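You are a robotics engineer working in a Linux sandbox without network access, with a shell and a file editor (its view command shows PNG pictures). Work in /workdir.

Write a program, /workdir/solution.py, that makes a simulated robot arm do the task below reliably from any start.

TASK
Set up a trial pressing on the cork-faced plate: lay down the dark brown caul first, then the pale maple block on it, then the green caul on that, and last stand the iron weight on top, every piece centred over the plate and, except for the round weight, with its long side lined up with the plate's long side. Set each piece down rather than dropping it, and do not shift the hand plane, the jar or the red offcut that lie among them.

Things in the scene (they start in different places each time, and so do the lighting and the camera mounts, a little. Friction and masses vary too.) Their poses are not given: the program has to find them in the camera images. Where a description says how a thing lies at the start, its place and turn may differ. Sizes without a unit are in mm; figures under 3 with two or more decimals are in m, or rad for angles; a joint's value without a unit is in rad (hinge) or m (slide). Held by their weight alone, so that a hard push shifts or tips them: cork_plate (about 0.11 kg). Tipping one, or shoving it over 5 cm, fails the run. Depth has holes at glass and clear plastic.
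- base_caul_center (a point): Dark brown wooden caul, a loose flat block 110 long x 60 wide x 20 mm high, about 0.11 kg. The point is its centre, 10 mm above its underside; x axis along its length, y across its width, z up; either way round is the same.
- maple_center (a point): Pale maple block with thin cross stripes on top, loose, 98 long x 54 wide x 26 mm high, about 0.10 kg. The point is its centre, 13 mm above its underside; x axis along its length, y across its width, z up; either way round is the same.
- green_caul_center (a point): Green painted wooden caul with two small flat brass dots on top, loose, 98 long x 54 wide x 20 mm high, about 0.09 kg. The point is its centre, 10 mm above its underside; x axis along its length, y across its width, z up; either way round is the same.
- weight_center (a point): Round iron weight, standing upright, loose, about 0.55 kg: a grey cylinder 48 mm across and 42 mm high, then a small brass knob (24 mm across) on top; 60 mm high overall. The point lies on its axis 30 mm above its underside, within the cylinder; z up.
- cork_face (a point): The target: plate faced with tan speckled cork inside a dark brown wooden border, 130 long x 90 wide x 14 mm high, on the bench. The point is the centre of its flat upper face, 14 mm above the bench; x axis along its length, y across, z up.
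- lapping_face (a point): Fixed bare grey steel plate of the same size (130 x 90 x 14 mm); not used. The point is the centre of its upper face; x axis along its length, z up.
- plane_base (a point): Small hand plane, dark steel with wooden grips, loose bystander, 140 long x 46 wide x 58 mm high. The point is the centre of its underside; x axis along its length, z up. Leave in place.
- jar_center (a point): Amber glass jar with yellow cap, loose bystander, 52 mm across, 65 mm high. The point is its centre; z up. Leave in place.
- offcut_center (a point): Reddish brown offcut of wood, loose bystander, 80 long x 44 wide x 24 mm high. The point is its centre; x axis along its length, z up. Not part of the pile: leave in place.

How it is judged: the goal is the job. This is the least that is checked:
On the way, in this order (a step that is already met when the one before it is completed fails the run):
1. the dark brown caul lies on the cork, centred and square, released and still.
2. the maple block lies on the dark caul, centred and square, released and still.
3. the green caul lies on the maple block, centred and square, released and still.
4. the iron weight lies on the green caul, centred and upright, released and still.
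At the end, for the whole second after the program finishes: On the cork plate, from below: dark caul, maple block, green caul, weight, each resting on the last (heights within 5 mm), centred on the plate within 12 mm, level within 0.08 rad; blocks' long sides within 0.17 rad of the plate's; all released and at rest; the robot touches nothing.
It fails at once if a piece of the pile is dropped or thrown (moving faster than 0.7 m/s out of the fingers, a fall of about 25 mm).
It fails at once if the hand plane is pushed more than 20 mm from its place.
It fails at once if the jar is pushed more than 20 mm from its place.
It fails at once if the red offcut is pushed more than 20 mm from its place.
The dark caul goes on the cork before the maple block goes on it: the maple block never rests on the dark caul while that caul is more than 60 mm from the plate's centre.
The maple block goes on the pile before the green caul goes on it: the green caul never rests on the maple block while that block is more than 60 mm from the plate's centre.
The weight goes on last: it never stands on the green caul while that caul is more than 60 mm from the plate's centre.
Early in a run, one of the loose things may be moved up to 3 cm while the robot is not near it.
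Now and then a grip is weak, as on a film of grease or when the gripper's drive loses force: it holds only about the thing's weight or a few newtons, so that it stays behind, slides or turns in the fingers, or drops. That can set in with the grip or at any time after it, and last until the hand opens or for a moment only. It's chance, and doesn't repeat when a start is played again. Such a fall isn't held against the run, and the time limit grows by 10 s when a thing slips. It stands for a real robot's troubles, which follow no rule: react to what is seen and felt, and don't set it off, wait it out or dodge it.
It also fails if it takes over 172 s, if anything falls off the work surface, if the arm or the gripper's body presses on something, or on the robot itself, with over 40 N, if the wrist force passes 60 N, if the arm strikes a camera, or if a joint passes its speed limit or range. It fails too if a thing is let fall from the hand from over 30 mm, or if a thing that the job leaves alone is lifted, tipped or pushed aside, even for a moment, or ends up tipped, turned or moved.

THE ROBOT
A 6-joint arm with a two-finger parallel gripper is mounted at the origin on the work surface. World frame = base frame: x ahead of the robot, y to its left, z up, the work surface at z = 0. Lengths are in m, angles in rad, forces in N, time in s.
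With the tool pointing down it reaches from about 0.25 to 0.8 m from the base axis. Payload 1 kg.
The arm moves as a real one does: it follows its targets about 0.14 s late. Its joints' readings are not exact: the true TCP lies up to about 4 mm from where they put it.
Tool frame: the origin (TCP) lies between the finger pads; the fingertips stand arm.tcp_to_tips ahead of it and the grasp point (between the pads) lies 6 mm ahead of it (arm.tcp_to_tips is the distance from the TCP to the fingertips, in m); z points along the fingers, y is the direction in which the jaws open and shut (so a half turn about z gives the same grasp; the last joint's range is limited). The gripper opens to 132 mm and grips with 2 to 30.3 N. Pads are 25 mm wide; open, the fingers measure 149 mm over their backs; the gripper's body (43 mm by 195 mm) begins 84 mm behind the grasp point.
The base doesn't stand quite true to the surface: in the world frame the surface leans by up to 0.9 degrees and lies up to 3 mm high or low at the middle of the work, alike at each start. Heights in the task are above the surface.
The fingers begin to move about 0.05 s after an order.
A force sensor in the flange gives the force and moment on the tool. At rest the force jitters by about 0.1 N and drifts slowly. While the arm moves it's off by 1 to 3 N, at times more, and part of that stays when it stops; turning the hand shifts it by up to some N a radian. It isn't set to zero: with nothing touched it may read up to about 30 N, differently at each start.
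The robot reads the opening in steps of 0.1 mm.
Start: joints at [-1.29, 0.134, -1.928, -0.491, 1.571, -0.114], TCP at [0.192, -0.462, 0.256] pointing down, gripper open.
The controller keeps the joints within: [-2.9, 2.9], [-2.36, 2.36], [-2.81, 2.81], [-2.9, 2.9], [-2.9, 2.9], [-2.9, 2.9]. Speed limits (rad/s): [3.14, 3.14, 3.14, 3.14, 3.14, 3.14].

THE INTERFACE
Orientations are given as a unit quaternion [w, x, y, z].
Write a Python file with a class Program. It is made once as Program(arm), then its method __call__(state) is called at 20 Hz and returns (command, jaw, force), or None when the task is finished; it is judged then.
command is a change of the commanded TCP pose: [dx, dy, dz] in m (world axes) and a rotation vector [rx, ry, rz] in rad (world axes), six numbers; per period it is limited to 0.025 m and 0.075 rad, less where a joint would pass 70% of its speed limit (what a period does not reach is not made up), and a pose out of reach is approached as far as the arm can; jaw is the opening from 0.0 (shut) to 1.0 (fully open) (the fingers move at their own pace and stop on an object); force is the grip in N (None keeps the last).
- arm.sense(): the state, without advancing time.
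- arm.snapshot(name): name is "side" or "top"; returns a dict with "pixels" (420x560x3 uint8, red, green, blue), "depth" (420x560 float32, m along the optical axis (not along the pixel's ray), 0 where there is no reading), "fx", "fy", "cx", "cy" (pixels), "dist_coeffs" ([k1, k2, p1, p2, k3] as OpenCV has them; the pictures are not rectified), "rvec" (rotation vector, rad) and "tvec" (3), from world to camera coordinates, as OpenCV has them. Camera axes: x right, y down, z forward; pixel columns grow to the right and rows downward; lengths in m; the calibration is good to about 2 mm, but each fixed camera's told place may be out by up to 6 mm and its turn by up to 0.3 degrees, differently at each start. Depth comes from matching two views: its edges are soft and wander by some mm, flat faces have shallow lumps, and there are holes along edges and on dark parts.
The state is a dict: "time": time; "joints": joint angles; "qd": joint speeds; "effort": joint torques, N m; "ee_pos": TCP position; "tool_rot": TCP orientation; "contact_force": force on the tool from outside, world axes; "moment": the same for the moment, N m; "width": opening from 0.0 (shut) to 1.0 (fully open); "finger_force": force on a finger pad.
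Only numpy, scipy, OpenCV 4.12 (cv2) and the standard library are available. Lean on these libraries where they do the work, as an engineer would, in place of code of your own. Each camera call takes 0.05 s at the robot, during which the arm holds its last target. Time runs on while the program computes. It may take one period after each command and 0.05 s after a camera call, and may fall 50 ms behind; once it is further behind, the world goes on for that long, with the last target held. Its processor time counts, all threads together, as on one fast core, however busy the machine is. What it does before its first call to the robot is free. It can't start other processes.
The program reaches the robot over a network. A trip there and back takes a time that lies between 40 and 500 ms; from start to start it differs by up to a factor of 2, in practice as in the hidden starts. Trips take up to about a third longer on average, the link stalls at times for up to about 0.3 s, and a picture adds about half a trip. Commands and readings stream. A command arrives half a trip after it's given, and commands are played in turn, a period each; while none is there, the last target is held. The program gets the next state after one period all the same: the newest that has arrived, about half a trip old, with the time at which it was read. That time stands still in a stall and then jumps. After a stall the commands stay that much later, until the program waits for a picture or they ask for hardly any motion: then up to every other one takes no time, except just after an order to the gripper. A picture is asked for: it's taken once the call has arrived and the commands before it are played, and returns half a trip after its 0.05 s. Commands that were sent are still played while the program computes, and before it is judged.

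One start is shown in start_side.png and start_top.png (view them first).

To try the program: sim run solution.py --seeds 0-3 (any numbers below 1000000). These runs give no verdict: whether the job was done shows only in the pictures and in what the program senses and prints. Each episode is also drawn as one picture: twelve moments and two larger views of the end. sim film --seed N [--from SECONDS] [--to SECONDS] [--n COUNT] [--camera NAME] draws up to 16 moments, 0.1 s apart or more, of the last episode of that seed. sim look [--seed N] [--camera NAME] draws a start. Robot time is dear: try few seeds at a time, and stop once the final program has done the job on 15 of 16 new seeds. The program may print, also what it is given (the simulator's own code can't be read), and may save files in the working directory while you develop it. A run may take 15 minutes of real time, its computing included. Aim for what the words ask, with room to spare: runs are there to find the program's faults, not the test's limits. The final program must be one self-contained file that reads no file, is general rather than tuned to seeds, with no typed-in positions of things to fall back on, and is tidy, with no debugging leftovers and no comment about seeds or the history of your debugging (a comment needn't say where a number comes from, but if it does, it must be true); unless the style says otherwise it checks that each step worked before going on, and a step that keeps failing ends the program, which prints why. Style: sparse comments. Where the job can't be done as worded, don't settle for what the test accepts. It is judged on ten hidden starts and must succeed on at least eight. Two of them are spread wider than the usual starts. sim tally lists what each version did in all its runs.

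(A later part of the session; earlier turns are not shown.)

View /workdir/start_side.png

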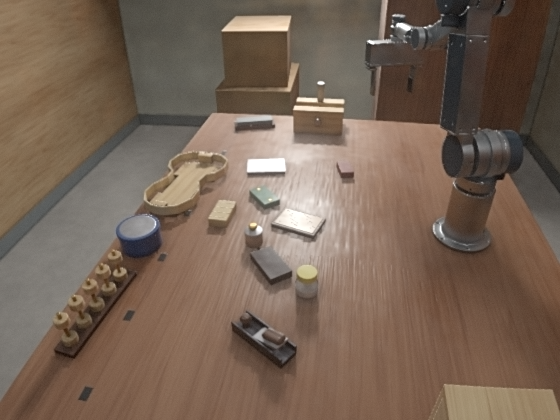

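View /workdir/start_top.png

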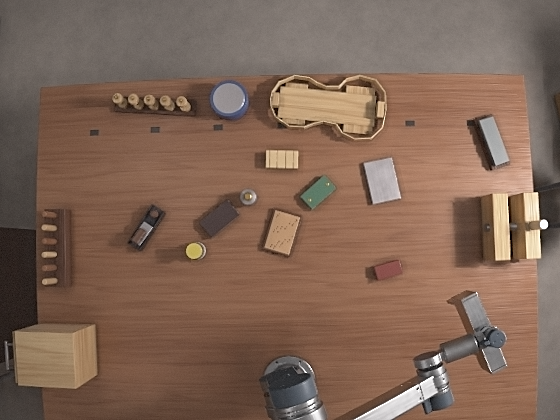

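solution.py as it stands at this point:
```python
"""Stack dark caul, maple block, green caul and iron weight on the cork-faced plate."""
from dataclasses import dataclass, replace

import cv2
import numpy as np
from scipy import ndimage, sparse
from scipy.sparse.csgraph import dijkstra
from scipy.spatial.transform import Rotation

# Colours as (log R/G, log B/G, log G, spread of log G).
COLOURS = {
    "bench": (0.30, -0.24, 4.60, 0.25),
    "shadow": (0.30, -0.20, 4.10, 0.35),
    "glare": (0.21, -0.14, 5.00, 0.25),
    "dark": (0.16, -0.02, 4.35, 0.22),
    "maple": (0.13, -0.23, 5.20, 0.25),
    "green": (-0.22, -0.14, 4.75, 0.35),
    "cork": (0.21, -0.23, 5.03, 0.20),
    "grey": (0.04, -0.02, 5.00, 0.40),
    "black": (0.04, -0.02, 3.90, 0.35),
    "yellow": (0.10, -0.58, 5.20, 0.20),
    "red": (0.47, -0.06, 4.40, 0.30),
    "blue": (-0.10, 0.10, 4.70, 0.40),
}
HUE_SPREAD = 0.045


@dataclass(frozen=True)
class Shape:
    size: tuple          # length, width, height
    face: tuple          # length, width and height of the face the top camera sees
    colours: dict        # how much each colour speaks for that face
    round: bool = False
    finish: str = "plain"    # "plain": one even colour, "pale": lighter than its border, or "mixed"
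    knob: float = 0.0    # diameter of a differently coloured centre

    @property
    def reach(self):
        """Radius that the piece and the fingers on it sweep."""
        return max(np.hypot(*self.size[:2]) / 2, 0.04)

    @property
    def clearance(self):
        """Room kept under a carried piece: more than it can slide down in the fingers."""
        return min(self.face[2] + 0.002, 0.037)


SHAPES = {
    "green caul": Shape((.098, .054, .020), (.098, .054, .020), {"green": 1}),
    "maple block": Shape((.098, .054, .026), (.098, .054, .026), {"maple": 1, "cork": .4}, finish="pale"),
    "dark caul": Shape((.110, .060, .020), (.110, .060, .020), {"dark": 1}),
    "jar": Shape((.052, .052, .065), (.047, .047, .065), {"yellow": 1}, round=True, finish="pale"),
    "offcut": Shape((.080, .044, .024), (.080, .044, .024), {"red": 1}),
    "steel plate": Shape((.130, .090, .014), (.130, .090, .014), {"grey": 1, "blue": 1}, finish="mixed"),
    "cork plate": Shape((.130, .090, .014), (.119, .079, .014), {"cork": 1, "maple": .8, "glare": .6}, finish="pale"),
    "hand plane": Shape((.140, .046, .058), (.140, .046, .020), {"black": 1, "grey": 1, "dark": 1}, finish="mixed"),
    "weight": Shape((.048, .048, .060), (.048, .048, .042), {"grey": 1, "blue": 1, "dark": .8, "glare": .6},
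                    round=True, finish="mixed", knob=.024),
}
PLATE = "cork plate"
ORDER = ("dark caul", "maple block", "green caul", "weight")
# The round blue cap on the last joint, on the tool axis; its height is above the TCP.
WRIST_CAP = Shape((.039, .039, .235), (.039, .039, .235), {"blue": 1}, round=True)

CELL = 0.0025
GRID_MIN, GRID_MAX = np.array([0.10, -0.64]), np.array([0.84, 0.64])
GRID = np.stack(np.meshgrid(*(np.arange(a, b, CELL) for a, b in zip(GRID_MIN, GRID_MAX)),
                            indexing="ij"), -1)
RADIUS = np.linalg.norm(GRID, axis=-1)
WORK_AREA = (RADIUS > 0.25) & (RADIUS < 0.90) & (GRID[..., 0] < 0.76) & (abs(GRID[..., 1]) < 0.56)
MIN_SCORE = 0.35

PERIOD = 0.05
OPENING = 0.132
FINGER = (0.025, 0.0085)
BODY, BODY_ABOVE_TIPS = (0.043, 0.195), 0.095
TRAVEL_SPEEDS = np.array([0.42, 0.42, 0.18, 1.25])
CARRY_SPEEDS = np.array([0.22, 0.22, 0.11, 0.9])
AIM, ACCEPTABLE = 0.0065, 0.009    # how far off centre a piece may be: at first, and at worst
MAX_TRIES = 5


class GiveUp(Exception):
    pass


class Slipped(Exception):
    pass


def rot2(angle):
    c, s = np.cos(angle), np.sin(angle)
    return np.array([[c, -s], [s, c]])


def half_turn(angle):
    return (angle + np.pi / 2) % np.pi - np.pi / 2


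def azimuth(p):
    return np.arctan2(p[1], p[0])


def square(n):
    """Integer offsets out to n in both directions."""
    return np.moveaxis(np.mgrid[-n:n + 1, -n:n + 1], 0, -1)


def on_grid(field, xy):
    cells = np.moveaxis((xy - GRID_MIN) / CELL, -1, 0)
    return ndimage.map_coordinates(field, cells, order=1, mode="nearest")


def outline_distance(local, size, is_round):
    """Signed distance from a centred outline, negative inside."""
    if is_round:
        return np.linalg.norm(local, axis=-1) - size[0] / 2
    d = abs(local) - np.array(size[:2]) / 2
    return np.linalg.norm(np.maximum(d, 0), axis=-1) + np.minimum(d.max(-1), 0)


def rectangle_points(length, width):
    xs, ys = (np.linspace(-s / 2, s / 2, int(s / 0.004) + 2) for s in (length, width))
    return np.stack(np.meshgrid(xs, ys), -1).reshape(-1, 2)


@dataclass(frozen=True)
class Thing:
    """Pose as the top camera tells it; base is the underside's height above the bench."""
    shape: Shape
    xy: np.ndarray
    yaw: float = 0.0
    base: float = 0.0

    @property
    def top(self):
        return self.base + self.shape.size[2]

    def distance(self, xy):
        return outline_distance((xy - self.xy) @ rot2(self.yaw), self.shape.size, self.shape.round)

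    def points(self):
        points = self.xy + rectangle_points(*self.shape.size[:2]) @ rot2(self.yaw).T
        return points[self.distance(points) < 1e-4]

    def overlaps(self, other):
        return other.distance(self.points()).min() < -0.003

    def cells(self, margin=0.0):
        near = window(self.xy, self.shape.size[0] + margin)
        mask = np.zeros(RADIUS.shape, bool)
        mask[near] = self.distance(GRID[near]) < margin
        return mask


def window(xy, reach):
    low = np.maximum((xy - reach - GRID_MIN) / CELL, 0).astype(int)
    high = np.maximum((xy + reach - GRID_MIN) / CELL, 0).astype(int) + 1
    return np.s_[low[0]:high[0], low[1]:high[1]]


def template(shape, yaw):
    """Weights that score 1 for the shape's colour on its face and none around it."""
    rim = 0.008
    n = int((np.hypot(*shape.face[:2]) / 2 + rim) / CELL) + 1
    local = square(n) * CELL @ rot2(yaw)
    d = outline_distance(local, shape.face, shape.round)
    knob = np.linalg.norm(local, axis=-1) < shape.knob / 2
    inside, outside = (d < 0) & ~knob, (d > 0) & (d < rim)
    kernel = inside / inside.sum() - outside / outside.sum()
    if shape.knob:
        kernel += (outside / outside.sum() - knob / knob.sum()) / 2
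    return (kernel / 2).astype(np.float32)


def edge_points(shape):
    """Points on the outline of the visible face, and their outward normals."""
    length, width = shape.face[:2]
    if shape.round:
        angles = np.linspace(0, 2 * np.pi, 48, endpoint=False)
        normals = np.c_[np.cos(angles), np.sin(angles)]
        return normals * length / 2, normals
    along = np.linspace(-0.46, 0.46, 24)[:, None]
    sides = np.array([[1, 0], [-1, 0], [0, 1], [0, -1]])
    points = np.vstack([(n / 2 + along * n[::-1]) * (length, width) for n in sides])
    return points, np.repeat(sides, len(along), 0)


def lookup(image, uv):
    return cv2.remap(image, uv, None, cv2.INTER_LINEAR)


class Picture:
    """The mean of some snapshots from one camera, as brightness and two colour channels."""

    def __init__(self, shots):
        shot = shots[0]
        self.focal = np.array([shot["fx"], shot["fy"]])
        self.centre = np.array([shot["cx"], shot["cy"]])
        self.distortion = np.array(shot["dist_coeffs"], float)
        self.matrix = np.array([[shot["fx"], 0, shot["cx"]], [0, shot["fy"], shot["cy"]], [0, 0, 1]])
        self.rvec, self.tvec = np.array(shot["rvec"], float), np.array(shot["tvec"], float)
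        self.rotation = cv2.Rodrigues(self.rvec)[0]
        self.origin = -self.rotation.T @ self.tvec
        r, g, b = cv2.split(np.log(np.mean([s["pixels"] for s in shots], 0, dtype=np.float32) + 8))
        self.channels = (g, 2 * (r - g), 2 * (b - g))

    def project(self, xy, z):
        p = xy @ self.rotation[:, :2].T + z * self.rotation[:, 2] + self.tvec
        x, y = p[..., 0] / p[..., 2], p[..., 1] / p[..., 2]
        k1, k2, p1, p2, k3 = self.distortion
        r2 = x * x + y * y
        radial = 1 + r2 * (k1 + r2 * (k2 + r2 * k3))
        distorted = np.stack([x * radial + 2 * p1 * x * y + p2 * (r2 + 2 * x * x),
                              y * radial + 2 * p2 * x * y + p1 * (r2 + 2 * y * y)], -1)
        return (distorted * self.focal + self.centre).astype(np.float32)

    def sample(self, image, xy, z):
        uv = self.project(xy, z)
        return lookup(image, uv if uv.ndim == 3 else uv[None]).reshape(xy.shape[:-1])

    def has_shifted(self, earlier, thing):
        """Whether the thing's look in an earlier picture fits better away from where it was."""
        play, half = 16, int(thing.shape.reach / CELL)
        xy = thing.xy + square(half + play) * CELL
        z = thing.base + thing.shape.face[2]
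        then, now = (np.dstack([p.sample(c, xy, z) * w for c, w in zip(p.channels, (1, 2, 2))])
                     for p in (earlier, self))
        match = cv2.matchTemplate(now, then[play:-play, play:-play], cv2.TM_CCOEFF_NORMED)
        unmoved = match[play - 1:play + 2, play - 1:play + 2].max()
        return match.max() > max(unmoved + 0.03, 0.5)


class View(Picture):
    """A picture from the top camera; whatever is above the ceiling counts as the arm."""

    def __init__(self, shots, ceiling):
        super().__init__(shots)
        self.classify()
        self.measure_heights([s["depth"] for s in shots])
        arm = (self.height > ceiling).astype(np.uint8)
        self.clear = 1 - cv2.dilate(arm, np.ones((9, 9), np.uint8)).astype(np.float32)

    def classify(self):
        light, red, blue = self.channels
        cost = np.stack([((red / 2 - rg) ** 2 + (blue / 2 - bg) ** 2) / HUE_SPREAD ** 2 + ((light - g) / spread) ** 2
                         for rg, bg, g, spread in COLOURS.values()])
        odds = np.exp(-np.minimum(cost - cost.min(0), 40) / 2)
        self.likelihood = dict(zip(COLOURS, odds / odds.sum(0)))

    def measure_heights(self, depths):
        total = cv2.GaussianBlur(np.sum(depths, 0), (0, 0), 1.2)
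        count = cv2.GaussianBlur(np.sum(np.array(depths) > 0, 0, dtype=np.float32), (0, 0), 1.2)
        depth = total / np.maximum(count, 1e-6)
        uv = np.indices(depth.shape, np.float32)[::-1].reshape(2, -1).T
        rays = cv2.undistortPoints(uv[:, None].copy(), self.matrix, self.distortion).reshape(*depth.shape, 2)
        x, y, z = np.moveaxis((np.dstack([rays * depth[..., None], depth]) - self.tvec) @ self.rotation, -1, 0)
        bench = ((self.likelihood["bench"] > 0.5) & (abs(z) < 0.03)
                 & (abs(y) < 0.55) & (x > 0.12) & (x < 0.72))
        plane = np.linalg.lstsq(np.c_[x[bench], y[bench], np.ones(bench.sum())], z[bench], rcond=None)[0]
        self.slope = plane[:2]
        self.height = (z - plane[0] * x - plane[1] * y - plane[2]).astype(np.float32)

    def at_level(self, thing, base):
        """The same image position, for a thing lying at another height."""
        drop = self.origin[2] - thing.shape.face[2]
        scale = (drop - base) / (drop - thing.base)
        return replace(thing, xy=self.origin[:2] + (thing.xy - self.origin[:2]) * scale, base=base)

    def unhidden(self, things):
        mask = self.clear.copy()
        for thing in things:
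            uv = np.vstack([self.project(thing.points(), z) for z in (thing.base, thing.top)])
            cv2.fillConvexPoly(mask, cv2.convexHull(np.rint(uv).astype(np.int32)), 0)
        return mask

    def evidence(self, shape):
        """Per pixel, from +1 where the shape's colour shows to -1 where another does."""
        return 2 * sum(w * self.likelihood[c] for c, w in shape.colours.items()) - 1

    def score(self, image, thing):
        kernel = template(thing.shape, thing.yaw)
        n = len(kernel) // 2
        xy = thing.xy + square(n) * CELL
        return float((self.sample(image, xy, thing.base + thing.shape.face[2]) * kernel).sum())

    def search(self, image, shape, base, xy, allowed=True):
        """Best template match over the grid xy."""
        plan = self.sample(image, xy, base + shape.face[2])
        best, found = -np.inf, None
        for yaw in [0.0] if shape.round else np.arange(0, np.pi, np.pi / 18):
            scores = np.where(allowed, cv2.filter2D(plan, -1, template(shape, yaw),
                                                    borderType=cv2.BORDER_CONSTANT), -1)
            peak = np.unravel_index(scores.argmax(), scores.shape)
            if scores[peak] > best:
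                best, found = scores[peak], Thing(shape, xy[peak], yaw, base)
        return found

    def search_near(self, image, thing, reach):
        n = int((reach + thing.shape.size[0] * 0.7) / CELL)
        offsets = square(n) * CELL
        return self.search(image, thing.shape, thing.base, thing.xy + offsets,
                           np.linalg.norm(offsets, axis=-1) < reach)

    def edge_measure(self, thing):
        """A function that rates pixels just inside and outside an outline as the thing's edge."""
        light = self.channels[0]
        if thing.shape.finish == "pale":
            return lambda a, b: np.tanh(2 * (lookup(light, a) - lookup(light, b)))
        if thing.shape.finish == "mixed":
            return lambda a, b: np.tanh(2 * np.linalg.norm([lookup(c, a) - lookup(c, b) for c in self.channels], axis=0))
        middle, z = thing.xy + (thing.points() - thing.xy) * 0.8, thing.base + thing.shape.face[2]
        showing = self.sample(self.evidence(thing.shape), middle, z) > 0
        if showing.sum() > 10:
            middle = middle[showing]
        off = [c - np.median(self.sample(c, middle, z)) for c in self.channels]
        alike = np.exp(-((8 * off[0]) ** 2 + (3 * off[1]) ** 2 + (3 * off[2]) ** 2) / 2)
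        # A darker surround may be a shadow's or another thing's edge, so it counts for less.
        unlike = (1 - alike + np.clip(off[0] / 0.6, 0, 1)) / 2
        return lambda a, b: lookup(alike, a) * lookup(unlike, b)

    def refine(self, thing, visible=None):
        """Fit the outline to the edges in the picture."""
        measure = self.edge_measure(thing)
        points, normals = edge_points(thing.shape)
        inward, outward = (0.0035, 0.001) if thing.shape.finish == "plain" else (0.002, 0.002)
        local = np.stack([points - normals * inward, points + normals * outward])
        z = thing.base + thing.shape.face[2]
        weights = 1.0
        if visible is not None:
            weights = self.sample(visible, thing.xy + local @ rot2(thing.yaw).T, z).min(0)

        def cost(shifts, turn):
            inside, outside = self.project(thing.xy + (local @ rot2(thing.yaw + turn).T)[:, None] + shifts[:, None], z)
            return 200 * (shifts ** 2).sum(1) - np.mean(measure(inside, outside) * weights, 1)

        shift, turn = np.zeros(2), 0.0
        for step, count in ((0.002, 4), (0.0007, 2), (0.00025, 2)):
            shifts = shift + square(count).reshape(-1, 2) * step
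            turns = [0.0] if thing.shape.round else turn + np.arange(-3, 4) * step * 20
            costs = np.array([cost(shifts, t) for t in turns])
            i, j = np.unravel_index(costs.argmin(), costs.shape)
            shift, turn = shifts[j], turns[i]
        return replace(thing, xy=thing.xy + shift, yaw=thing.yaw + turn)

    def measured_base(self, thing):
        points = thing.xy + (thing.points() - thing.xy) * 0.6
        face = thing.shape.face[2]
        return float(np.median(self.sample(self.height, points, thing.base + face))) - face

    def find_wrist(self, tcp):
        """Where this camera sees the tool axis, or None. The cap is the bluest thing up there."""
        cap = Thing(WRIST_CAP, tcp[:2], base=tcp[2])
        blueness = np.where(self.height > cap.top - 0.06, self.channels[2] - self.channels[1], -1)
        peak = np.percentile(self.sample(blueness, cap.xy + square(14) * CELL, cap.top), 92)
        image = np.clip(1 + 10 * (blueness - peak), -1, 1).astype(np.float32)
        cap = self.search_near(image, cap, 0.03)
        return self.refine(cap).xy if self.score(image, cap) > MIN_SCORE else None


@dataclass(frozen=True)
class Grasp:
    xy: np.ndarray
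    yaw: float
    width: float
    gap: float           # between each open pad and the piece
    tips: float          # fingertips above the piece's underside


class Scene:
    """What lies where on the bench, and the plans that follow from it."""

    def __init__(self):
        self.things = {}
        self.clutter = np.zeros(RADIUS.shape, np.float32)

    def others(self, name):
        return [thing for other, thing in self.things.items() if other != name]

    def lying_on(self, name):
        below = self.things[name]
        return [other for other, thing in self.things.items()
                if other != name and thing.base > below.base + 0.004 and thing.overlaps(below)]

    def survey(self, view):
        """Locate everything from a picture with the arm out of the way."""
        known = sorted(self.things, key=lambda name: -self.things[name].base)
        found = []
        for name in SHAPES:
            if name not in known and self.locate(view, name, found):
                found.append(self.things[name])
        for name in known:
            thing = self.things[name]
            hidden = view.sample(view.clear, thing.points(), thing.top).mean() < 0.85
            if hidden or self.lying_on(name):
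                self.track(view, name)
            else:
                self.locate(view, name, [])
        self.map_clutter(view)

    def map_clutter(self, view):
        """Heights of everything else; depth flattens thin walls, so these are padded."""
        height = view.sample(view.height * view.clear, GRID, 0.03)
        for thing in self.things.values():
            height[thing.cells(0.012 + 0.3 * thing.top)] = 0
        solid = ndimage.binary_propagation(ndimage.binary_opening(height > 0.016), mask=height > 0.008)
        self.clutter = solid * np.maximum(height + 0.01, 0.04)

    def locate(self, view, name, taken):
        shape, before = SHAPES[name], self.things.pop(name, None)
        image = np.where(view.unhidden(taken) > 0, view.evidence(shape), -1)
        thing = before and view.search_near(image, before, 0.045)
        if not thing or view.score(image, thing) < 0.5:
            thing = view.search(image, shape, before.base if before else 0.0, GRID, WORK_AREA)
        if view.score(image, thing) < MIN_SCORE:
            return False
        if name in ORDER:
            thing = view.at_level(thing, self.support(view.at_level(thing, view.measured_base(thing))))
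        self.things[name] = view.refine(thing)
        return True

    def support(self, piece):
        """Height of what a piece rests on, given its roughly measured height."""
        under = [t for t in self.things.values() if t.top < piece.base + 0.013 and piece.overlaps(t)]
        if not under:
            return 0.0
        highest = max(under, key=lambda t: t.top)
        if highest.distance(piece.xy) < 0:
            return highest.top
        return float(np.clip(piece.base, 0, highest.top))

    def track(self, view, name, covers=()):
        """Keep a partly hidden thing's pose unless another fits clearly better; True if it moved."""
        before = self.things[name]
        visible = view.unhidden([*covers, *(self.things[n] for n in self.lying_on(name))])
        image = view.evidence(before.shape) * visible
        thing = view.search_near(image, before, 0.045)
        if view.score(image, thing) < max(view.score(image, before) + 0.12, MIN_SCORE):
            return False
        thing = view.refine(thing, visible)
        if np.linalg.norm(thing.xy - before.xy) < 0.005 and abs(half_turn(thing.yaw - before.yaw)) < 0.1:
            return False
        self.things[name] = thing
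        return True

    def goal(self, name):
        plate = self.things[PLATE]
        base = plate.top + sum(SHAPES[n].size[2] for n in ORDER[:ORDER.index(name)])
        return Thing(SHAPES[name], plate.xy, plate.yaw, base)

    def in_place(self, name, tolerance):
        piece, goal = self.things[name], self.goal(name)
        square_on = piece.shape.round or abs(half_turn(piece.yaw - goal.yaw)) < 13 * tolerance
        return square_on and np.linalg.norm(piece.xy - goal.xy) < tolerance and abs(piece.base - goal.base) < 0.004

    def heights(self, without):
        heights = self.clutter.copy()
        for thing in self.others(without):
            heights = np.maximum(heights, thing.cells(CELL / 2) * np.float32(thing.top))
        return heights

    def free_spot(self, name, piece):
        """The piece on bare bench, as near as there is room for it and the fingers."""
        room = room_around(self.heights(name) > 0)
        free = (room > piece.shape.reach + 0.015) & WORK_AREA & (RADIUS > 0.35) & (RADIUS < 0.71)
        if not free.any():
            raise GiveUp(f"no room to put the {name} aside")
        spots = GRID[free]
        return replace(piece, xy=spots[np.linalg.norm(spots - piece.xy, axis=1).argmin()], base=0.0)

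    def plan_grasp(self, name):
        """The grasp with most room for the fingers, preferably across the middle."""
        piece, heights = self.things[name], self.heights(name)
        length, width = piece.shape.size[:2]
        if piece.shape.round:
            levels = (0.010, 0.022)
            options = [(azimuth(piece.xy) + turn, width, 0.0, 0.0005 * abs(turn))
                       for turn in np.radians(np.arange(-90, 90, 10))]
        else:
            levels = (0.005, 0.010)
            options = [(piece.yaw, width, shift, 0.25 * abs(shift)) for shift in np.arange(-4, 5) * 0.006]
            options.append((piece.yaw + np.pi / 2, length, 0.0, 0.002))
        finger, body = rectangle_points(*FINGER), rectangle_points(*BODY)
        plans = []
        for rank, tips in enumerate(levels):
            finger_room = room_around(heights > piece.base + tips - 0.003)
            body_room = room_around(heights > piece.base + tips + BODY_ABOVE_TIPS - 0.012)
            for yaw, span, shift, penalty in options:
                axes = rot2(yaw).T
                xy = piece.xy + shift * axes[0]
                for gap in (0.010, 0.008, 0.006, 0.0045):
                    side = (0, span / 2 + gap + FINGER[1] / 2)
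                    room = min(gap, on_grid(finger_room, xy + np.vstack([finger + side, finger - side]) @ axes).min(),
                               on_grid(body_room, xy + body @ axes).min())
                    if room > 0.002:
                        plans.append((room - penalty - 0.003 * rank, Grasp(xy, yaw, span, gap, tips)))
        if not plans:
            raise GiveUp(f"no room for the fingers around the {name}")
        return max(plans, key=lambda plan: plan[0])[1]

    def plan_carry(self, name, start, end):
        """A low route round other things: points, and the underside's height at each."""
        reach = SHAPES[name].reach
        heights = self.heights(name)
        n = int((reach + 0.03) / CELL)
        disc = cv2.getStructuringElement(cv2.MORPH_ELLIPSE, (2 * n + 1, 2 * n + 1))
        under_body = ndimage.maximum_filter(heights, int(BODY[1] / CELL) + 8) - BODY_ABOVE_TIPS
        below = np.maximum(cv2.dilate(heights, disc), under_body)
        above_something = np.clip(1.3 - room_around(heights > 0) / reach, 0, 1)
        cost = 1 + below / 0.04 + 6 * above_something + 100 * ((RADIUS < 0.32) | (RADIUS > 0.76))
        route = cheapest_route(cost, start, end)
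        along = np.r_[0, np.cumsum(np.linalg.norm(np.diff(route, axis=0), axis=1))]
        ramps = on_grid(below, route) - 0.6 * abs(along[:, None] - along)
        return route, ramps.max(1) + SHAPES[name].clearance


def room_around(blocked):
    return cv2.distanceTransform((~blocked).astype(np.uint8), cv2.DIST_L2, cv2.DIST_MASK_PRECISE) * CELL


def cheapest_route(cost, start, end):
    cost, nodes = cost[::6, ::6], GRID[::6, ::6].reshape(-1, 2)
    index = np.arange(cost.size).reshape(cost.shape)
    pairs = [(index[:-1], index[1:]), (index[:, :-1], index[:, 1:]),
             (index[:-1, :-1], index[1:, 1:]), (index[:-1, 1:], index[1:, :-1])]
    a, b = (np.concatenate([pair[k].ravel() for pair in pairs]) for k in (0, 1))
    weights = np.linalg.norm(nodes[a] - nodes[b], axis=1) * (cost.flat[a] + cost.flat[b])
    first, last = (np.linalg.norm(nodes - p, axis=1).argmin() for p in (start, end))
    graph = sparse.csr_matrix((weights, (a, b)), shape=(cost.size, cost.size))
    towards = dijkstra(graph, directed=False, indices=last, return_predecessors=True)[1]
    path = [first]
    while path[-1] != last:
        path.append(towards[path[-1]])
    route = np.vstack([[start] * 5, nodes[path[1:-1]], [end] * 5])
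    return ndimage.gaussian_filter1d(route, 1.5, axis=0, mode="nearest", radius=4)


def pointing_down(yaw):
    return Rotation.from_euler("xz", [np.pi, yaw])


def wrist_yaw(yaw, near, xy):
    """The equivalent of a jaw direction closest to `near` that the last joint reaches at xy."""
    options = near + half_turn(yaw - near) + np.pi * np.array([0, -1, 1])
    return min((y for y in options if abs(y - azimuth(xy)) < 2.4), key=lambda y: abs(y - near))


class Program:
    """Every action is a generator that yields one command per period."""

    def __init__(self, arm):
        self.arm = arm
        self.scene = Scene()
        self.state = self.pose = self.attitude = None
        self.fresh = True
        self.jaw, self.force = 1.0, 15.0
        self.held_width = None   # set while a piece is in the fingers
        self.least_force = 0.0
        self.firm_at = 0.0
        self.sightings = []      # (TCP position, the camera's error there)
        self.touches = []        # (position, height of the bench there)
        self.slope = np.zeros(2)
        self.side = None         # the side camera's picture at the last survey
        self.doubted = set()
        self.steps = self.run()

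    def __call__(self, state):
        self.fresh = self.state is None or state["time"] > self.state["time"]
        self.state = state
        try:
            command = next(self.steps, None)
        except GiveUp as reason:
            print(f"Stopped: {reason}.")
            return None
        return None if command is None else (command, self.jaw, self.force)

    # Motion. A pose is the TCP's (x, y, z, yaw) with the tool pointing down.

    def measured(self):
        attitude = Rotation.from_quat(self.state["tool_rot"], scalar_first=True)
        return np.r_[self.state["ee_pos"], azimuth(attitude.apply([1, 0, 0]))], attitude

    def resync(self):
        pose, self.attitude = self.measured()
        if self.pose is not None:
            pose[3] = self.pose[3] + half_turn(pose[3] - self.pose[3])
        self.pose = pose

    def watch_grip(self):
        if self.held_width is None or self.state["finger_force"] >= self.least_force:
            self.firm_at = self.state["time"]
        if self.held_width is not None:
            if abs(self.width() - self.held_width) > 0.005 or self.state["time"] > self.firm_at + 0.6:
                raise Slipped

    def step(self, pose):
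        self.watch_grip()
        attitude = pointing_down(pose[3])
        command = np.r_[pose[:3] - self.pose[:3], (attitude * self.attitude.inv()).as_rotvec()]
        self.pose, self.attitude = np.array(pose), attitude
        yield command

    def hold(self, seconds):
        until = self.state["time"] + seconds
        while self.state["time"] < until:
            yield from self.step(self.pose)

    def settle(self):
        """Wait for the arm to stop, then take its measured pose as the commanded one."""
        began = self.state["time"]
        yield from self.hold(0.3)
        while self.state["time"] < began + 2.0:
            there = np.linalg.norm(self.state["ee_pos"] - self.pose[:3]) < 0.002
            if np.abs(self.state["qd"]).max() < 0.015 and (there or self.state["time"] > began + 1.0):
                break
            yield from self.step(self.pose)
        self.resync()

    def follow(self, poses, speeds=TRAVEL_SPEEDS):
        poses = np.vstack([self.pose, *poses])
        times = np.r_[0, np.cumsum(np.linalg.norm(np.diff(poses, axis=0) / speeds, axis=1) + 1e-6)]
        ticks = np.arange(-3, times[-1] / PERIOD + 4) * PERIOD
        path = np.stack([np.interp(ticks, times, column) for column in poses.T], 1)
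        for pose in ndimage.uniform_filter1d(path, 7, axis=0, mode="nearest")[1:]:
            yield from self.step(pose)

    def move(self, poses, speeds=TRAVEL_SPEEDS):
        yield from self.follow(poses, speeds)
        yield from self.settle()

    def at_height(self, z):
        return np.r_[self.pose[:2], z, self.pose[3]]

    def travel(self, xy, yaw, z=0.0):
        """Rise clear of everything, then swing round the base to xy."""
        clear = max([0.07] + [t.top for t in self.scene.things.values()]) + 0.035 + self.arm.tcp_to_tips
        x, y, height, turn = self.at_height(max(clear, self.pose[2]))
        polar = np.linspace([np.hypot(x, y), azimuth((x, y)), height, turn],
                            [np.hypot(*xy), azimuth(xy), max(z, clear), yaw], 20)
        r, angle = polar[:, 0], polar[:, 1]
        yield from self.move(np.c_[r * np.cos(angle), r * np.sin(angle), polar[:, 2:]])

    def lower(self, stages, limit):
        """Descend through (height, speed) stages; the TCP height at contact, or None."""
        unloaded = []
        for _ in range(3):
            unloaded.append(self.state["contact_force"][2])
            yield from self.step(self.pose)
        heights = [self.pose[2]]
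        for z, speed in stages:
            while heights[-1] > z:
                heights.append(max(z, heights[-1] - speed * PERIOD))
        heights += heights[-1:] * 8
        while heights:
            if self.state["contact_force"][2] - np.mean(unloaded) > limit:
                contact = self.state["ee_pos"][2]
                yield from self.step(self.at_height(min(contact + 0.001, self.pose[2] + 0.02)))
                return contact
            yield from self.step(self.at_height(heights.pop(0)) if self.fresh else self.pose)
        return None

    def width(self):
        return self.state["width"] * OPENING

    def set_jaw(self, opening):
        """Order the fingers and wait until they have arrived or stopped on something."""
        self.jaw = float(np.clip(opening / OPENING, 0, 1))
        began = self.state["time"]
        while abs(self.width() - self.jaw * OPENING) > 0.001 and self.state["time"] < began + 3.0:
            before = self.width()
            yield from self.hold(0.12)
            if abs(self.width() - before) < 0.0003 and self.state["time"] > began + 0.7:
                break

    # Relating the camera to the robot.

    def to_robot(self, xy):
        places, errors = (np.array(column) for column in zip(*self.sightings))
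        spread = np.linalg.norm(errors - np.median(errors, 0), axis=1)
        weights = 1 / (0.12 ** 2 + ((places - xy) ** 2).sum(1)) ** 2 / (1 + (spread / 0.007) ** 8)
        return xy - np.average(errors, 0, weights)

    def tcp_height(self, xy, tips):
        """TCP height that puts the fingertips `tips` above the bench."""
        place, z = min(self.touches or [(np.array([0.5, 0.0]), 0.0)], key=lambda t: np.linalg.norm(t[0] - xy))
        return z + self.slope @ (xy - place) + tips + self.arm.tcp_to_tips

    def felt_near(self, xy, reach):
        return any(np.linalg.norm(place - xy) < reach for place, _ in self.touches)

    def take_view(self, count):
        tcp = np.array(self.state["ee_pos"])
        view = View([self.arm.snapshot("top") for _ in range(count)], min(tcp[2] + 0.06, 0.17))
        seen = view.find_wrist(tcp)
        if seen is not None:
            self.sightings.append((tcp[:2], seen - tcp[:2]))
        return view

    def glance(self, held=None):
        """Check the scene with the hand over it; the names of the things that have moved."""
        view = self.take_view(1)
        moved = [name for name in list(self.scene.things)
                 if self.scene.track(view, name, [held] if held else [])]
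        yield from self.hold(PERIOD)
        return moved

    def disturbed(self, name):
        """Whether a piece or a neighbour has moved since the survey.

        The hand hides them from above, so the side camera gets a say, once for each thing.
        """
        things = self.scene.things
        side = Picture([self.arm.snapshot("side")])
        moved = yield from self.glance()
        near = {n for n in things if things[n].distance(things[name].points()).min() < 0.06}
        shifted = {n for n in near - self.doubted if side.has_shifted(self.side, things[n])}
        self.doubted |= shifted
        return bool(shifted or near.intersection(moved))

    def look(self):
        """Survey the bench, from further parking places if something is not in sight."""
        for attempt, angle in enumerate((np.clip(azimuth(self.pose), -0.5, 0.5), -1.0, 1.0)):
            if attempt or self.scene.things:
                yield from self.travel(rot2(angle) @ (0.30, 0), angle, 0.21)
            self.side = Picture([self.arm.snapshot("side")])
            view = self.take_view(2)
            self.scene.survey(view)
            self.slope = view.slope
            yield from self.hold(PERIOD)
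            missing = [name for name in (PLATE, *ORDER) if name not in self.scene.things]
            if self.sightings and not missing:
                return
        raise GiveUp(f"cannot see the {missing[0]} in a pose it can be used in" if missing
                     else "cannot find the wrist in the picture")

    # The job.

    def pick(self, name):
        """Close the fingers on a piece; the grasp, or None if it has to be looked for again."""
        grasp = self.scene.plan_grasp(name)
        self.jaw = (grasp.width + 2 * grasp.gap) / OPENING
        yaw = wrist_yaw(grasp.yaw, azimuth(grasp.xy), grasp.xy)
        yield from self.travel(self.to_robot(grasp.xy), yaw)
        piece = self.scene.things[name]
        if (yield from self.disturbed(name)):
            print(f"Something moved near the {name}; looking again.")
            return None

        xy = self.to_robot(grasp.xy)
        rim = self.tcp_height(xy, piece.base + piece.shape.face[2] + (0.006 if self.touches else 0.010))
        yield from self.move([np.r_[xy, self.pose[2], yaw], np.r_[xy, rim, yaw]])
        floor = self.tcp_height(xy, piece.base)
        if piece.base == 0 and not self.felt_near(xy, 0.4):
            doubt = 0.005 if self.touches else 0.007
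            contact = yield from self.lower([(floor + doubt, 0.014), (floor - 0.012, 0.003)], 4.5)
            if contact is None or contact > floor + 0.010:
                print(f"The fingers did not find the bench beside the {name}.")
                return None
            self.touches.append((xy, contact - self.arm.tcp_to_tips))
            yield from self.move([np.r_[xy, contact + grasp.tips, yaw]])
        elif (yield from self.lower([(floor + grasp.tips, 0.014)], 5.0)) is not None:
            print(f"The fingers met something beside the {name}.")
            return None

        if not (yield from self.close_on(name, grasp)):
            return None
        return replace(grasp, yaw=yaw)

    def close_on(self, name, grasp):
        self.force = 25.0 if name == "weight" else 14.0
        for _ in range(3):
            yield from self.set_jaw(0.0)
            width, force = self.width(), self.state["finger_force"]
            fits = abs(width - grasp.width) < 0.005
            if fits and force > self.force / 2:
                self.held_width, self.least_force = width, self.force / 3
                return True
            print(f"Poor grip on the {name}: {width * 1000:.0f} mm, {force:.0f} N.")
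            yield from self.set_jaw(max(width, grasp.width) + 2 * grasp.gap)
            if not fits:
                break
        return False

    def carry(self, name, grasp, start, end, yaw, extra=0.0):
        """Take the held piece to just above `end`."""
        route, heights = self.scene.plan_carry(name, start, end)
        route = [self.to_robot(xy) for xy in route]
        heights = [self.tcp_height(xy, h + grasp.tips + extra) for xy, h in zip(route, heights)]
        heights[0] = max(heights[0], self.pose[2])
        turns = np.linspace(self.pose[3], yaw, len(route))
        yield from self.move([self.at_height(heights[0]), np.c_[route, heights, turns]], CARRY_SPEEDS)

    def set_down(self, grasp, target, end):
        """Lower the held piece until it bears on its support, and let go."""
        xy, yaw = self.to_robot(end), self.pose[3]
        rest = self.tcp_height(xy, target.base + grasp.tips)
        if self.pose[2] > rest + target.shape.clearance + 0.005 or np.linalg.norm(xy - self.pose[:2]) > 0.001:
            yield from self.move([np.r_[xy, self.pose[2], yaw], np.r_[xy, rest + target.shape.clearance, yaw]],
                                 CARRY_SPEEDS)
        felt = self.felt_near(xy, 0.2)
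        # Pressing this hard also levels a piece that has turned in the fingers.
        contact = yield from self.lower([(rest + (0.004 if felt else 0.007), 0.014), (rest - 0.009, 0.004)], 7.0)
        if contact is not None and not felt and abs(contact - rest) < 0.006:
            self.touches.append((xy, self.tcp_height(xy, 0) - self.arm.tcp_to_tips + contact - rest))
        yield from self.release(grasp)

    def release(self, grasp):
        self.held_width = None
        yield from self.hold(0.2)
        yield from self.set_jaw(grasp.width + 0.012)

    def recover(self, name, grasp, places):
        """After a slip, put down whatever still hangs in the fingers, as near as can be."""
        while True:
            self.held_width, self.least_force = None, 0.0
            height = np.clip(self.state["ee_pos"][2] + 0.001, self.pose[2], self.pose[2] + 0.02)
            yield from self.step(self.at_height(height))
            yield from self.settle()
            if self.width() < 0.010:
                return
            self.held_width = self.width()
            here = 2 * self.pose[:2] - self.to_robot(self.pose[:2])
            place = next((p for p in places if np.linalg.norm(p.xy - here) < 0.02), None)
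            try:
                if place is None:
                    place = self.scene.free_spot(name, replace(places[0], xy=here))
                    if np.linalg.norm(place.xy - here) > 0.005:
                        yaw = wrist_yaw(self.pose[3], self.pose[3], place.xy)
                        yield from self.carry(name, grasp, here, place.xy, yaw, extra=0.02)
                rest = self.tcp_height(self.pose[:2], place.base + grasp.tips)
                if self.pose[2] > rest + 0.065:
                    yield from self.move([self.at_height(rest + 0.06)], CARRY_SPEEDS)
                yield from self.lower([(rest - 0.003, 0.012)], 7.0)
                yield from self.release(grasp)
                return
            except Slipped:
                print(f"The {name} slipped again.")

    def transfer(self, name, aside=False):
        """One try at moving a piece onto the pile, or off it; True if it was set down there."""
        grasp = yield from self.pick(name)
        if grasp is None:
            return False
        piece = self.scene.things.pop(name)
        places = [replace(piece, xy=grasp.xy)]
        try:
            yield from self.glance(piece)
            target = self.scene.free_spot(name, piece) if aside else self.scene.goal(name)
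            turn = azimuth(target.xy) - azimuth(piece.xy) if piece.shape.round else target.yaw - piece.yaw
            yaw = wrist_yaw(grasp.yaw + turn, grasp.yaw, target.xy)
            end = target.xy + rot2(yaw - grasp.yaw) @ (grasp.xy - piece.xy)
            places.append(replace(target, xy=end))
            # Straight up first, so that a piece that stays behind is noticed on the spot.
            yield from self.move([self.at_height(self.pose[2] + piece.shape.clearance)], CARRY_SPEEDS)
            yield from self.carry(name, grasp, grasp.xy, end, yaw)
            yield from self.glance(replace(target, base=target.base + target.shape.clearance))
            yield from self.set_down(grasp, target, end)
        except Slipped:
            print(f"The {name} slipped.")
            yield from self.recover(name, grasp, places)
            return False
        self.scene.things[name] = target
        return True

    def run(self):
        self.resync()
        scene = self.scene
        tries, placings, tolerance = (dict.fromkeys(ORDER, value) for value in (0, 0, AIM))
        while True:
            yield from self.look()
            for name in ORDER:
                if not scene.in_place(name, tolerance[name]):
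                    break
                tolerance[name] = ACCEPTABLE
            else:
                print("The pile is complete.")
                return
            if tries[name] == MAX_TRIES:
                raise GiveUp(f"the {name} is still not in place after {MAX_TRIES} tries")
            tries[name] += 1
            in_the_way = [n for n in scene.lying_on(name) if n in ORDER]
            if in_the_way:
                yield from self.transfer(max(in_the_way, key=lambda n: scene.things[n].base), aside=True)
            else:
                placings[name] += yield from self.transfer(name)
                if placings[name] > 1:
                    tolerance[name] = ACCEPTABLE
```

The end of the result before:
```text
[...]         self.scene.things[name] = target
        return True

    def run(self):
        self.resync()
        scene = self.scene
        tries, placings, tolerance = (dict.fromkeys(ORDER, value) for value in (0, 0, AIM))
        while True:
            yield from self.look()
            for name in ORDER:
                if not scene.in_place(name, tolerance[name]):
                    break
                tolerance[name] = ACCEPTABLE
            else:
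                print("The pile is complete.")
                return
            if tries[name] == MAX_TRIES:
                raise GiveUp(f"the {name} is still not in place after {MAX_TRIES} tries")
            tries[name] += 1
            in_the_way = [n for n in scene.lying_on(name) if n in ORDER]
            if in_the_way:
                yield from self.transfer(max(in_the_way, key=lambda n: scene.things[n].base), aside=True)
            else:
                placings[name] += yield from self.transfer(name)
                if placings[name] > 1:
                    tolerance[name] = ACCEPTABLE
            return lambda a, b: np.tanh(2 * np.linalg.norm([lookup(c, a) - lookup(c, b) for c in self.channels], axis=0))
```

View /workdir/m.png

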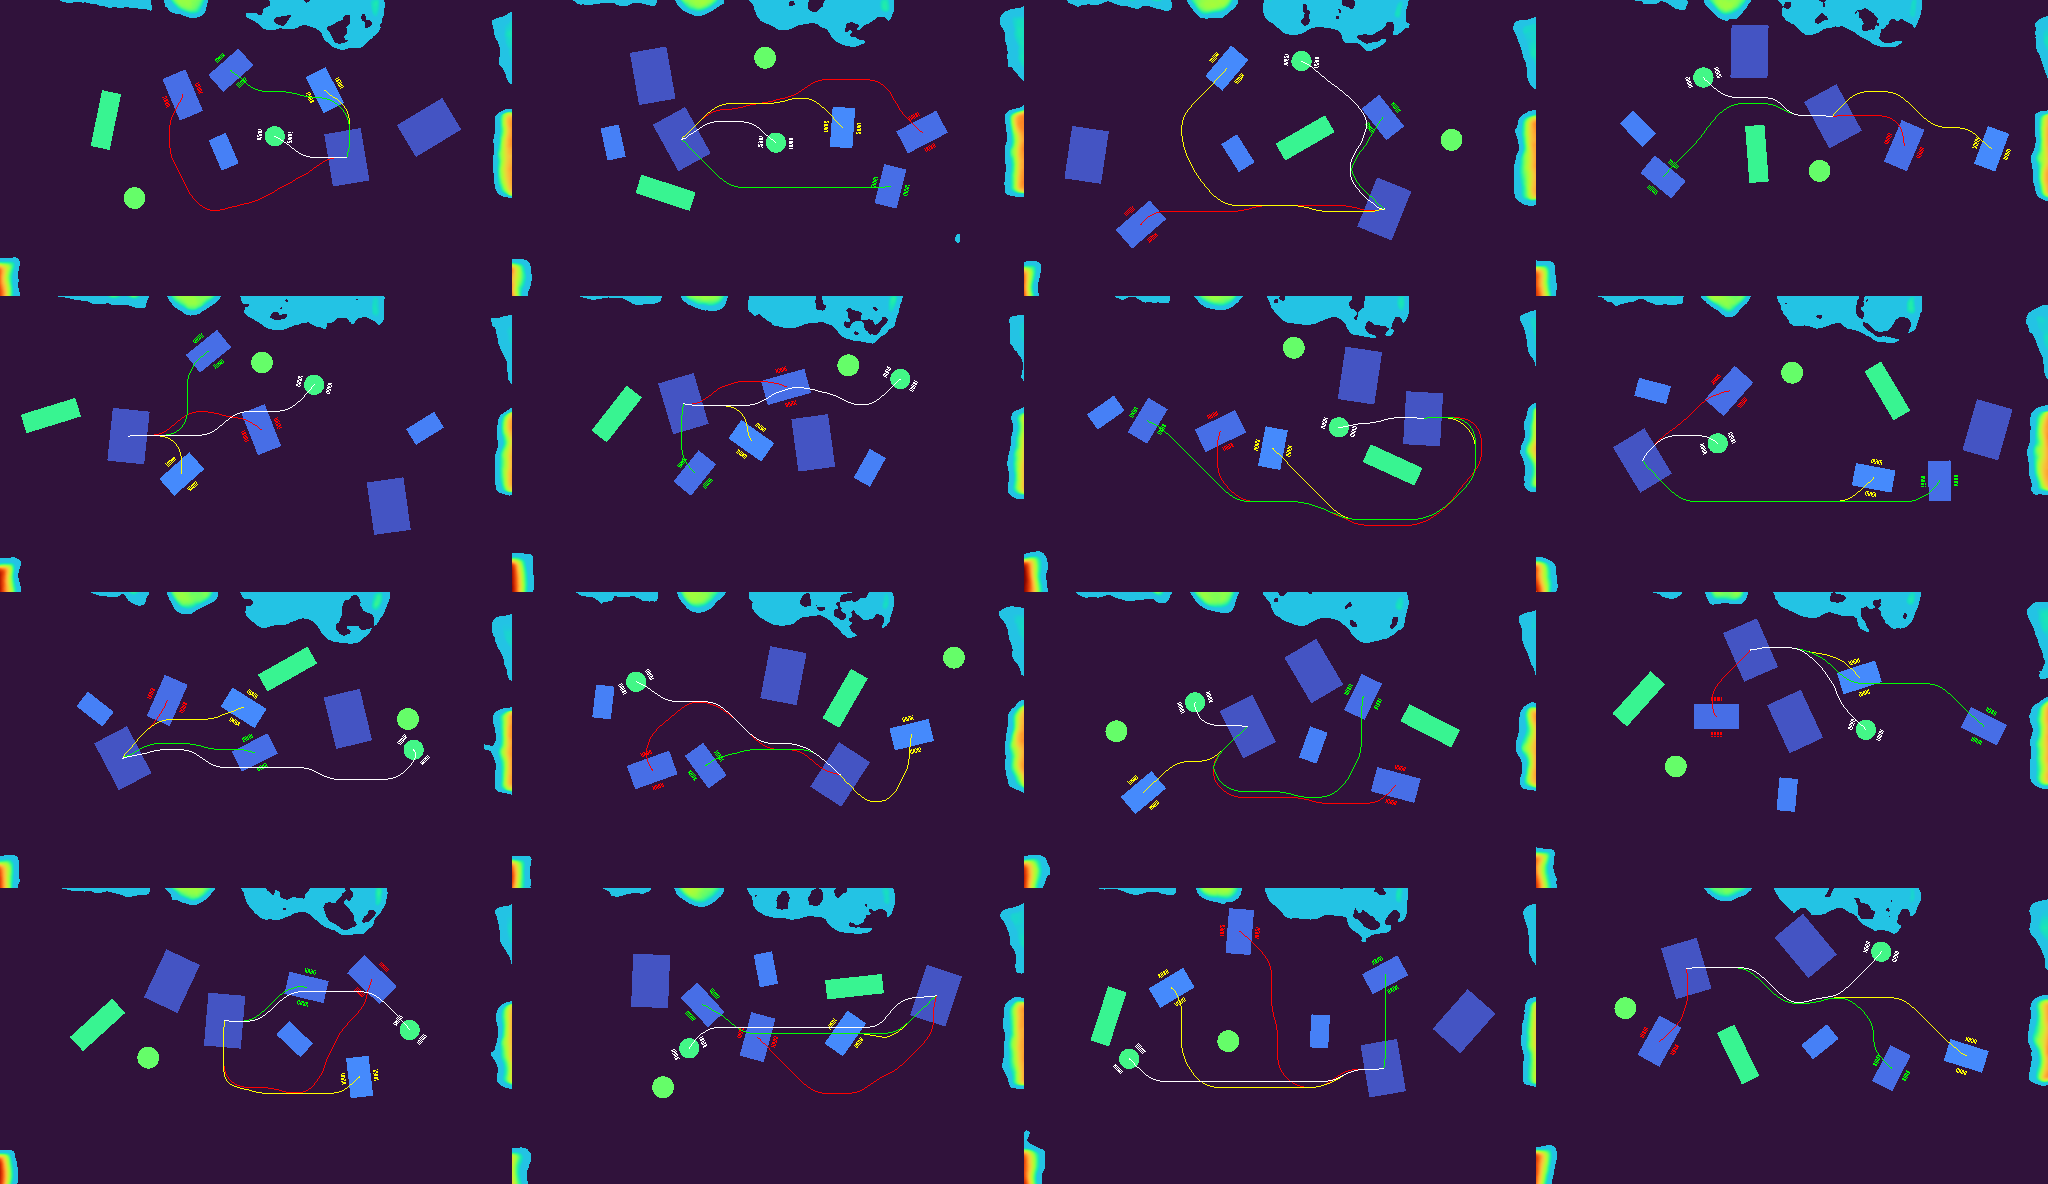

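```bash
cd /workdir; python3 - <<'E'
s=open('solution.py').read()
def rep(a,b):
    global s
    assert s.count(a)==1,a
    s=s.replace(a,b)
def block(a,b,new):
    global s
    i=s.index(a);j=s.index(b,i);s=s[:i]+new+s[j:]
rep("MAX_TRIES = 5\n","MAX_TRIES = 5\nPARK_RADIUS, PARK_HEIGHT = 0.30, 0.21\n")
rep("rot2(angle) @ (0.30, 0), angle, 0.21)","rot2(angle) @ (PARK_RADIUS, 0), angle, PARK_HEIGHT)")
rep('''            yield from self.recover(name, grasp, places)
''','''            yield from self.recover(name, grasp, places)
            yield from self.follow([self.at_height(PARK_HEIGHT)])
''')
block("            place = next((p for p","                rest = self.tcp_height(self.pose[:2]",'''            place = (next((p for p in places if np.linalg.norm(p.xy - here) < 0.02), None)
                     or self.scene.free_spot(name, replace(places[0], xy=here)))
            way = np.linalg.norm(place.xy - here)
            try:
                if way > 0.02:
                    yaw = wrist_yaw(self.pose[3], self.pose[3], place.xy)
                    yield from self.carry(name, grasp, here, place.xy, yaw, extra=0.02)
                elif way > 0.003:
                    yield from self.move([np.r_[self.to_robot(place.xy), self.pose[2:]]], CARRY_SPEEDS)
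''')
rep('''            if attempt or self.scene.things:
''','''            at_start = not attempt and not self.scene.things
            if not at_start:
''')
rep("for name in (PLATE, *ORDER) if name not in","for name in (SHAPES if at_start else (PLATE, *ORDER)) if name not in")
rep('''            return lambda a, b: np.tanh(2 * np.linalg.norm([lookup(c, a) - lookup(c, b) for c in self.channels], axis=0))''','''            return lambda a, b: np.tanh(2 * np.sqrt(sum((lookup(c, a) - lookup(c, b)) ** 2 for c in self.channels)))''')
rep('''    def project(self, xy, z):
''','''    def project(self, xy, z):
        """As cv2.projectPoints, which is too slow for whole grids."""
''')
rep('''    size: tuple          # length, width, height
    face: tuple          # length''','''    size: tuple              # length, width, height
    face: tuple              # length''')
rep("    colours: dict        #","    colours: dict            #");rep("    knob: float = 0.0    #","    knob: float = 0.0        #")
rep('''    "blue": (-0.10, 0.10, 4.70, 0.40),
''','''    "blue": (-0.10, 0.10, 4.70, 0.40),
''')
open('solution.py','w').write(s)
E
cat > t15.py <<'E'
import pickle,glob,time
from solution import *
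from multiprocessing import Pool
cv2.setNumThreads(1)
def job(f):
    sh=[s for n,s in pickle.load(open(f,'rb'))['shots'] if n=='top'][:2];ref=Scene();ref.survey(View(sh,.17));o=[]
    for g in G:
        v=View([{**s,'pixels':np.clip(s['pixels']*np.array(g),0,255)} for s in sh],.17);sc=Scene();sc.survey(v)
        o.append([n for n,t in ref.things.items() if n not in sc.things or np.linalg.norm(sc.things[n].xy-t.xy)>(.004 if n in ORDER+(PLATE,) else .008)])
    return o
G=[(.72,.72,.72),(1.3,1.3,1.3),(1.06,1,.94),(.94,1,1.06),(1,1.05,1),(1,.95,1)]
if __name__=='__main__':
    F=sorted(glob.glob('data/p_*'))[6:22]
    R=Pool(4).map(job,F)
    for k,g in enumerate(G): print(g,[n for r in R for n in r[k]])
    sh=pickle.load(open(F[0],'rb'))['shots'][0][1];p=Picture([sh]);t=time.time();p.project(GRID,0.);t1=time.time();cv2.projectPoints(np.c_[GRID.reshape(-1,2),np.zeros(RADIUS.size)],p.rvec,p.tvec,p.matrix,p.distortion);print(t1-t,time.time()-t1)
E
OMP_NUM_THREADS=1 OPENBLAS_NUM_THREADS=1 python3 t15.py
```

```text
(0.72, 0.72, 0.72) []
(1.3, 1.3, 1.3) ['dark caul', 'dark caul', 'hand plane']
(1.06, 1, 0.94) ['weight', 'hand plane', 'hand plane', 'dark caul', 'hand plane', 'dark caul', 'hand plane', 'hand plane', 'dark caul', 'hand plane', 'hand plane']
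(0.94, 1, 1.06) ['dark caul', 'hand plane', 'dark caul', 'hand plane', 'dark caul', 'hand plane', 'dark caul', 'hand plane', 'offcut', 'hand plane']
(1, 1.05, 1) ['dark caul', 'offcut', 'dark caul', 'hand plane', 'offcut']
(1, 0.95, 1) ['maple block', 'maple block', 'maple block', 'maple block', 'maple block', 'maple block', 'maple block', 'maple block', 'maple block', 'maple block', 'maple block', 'maple block', 'maple block']
0.02099132537841797 0.07935118675231934
```

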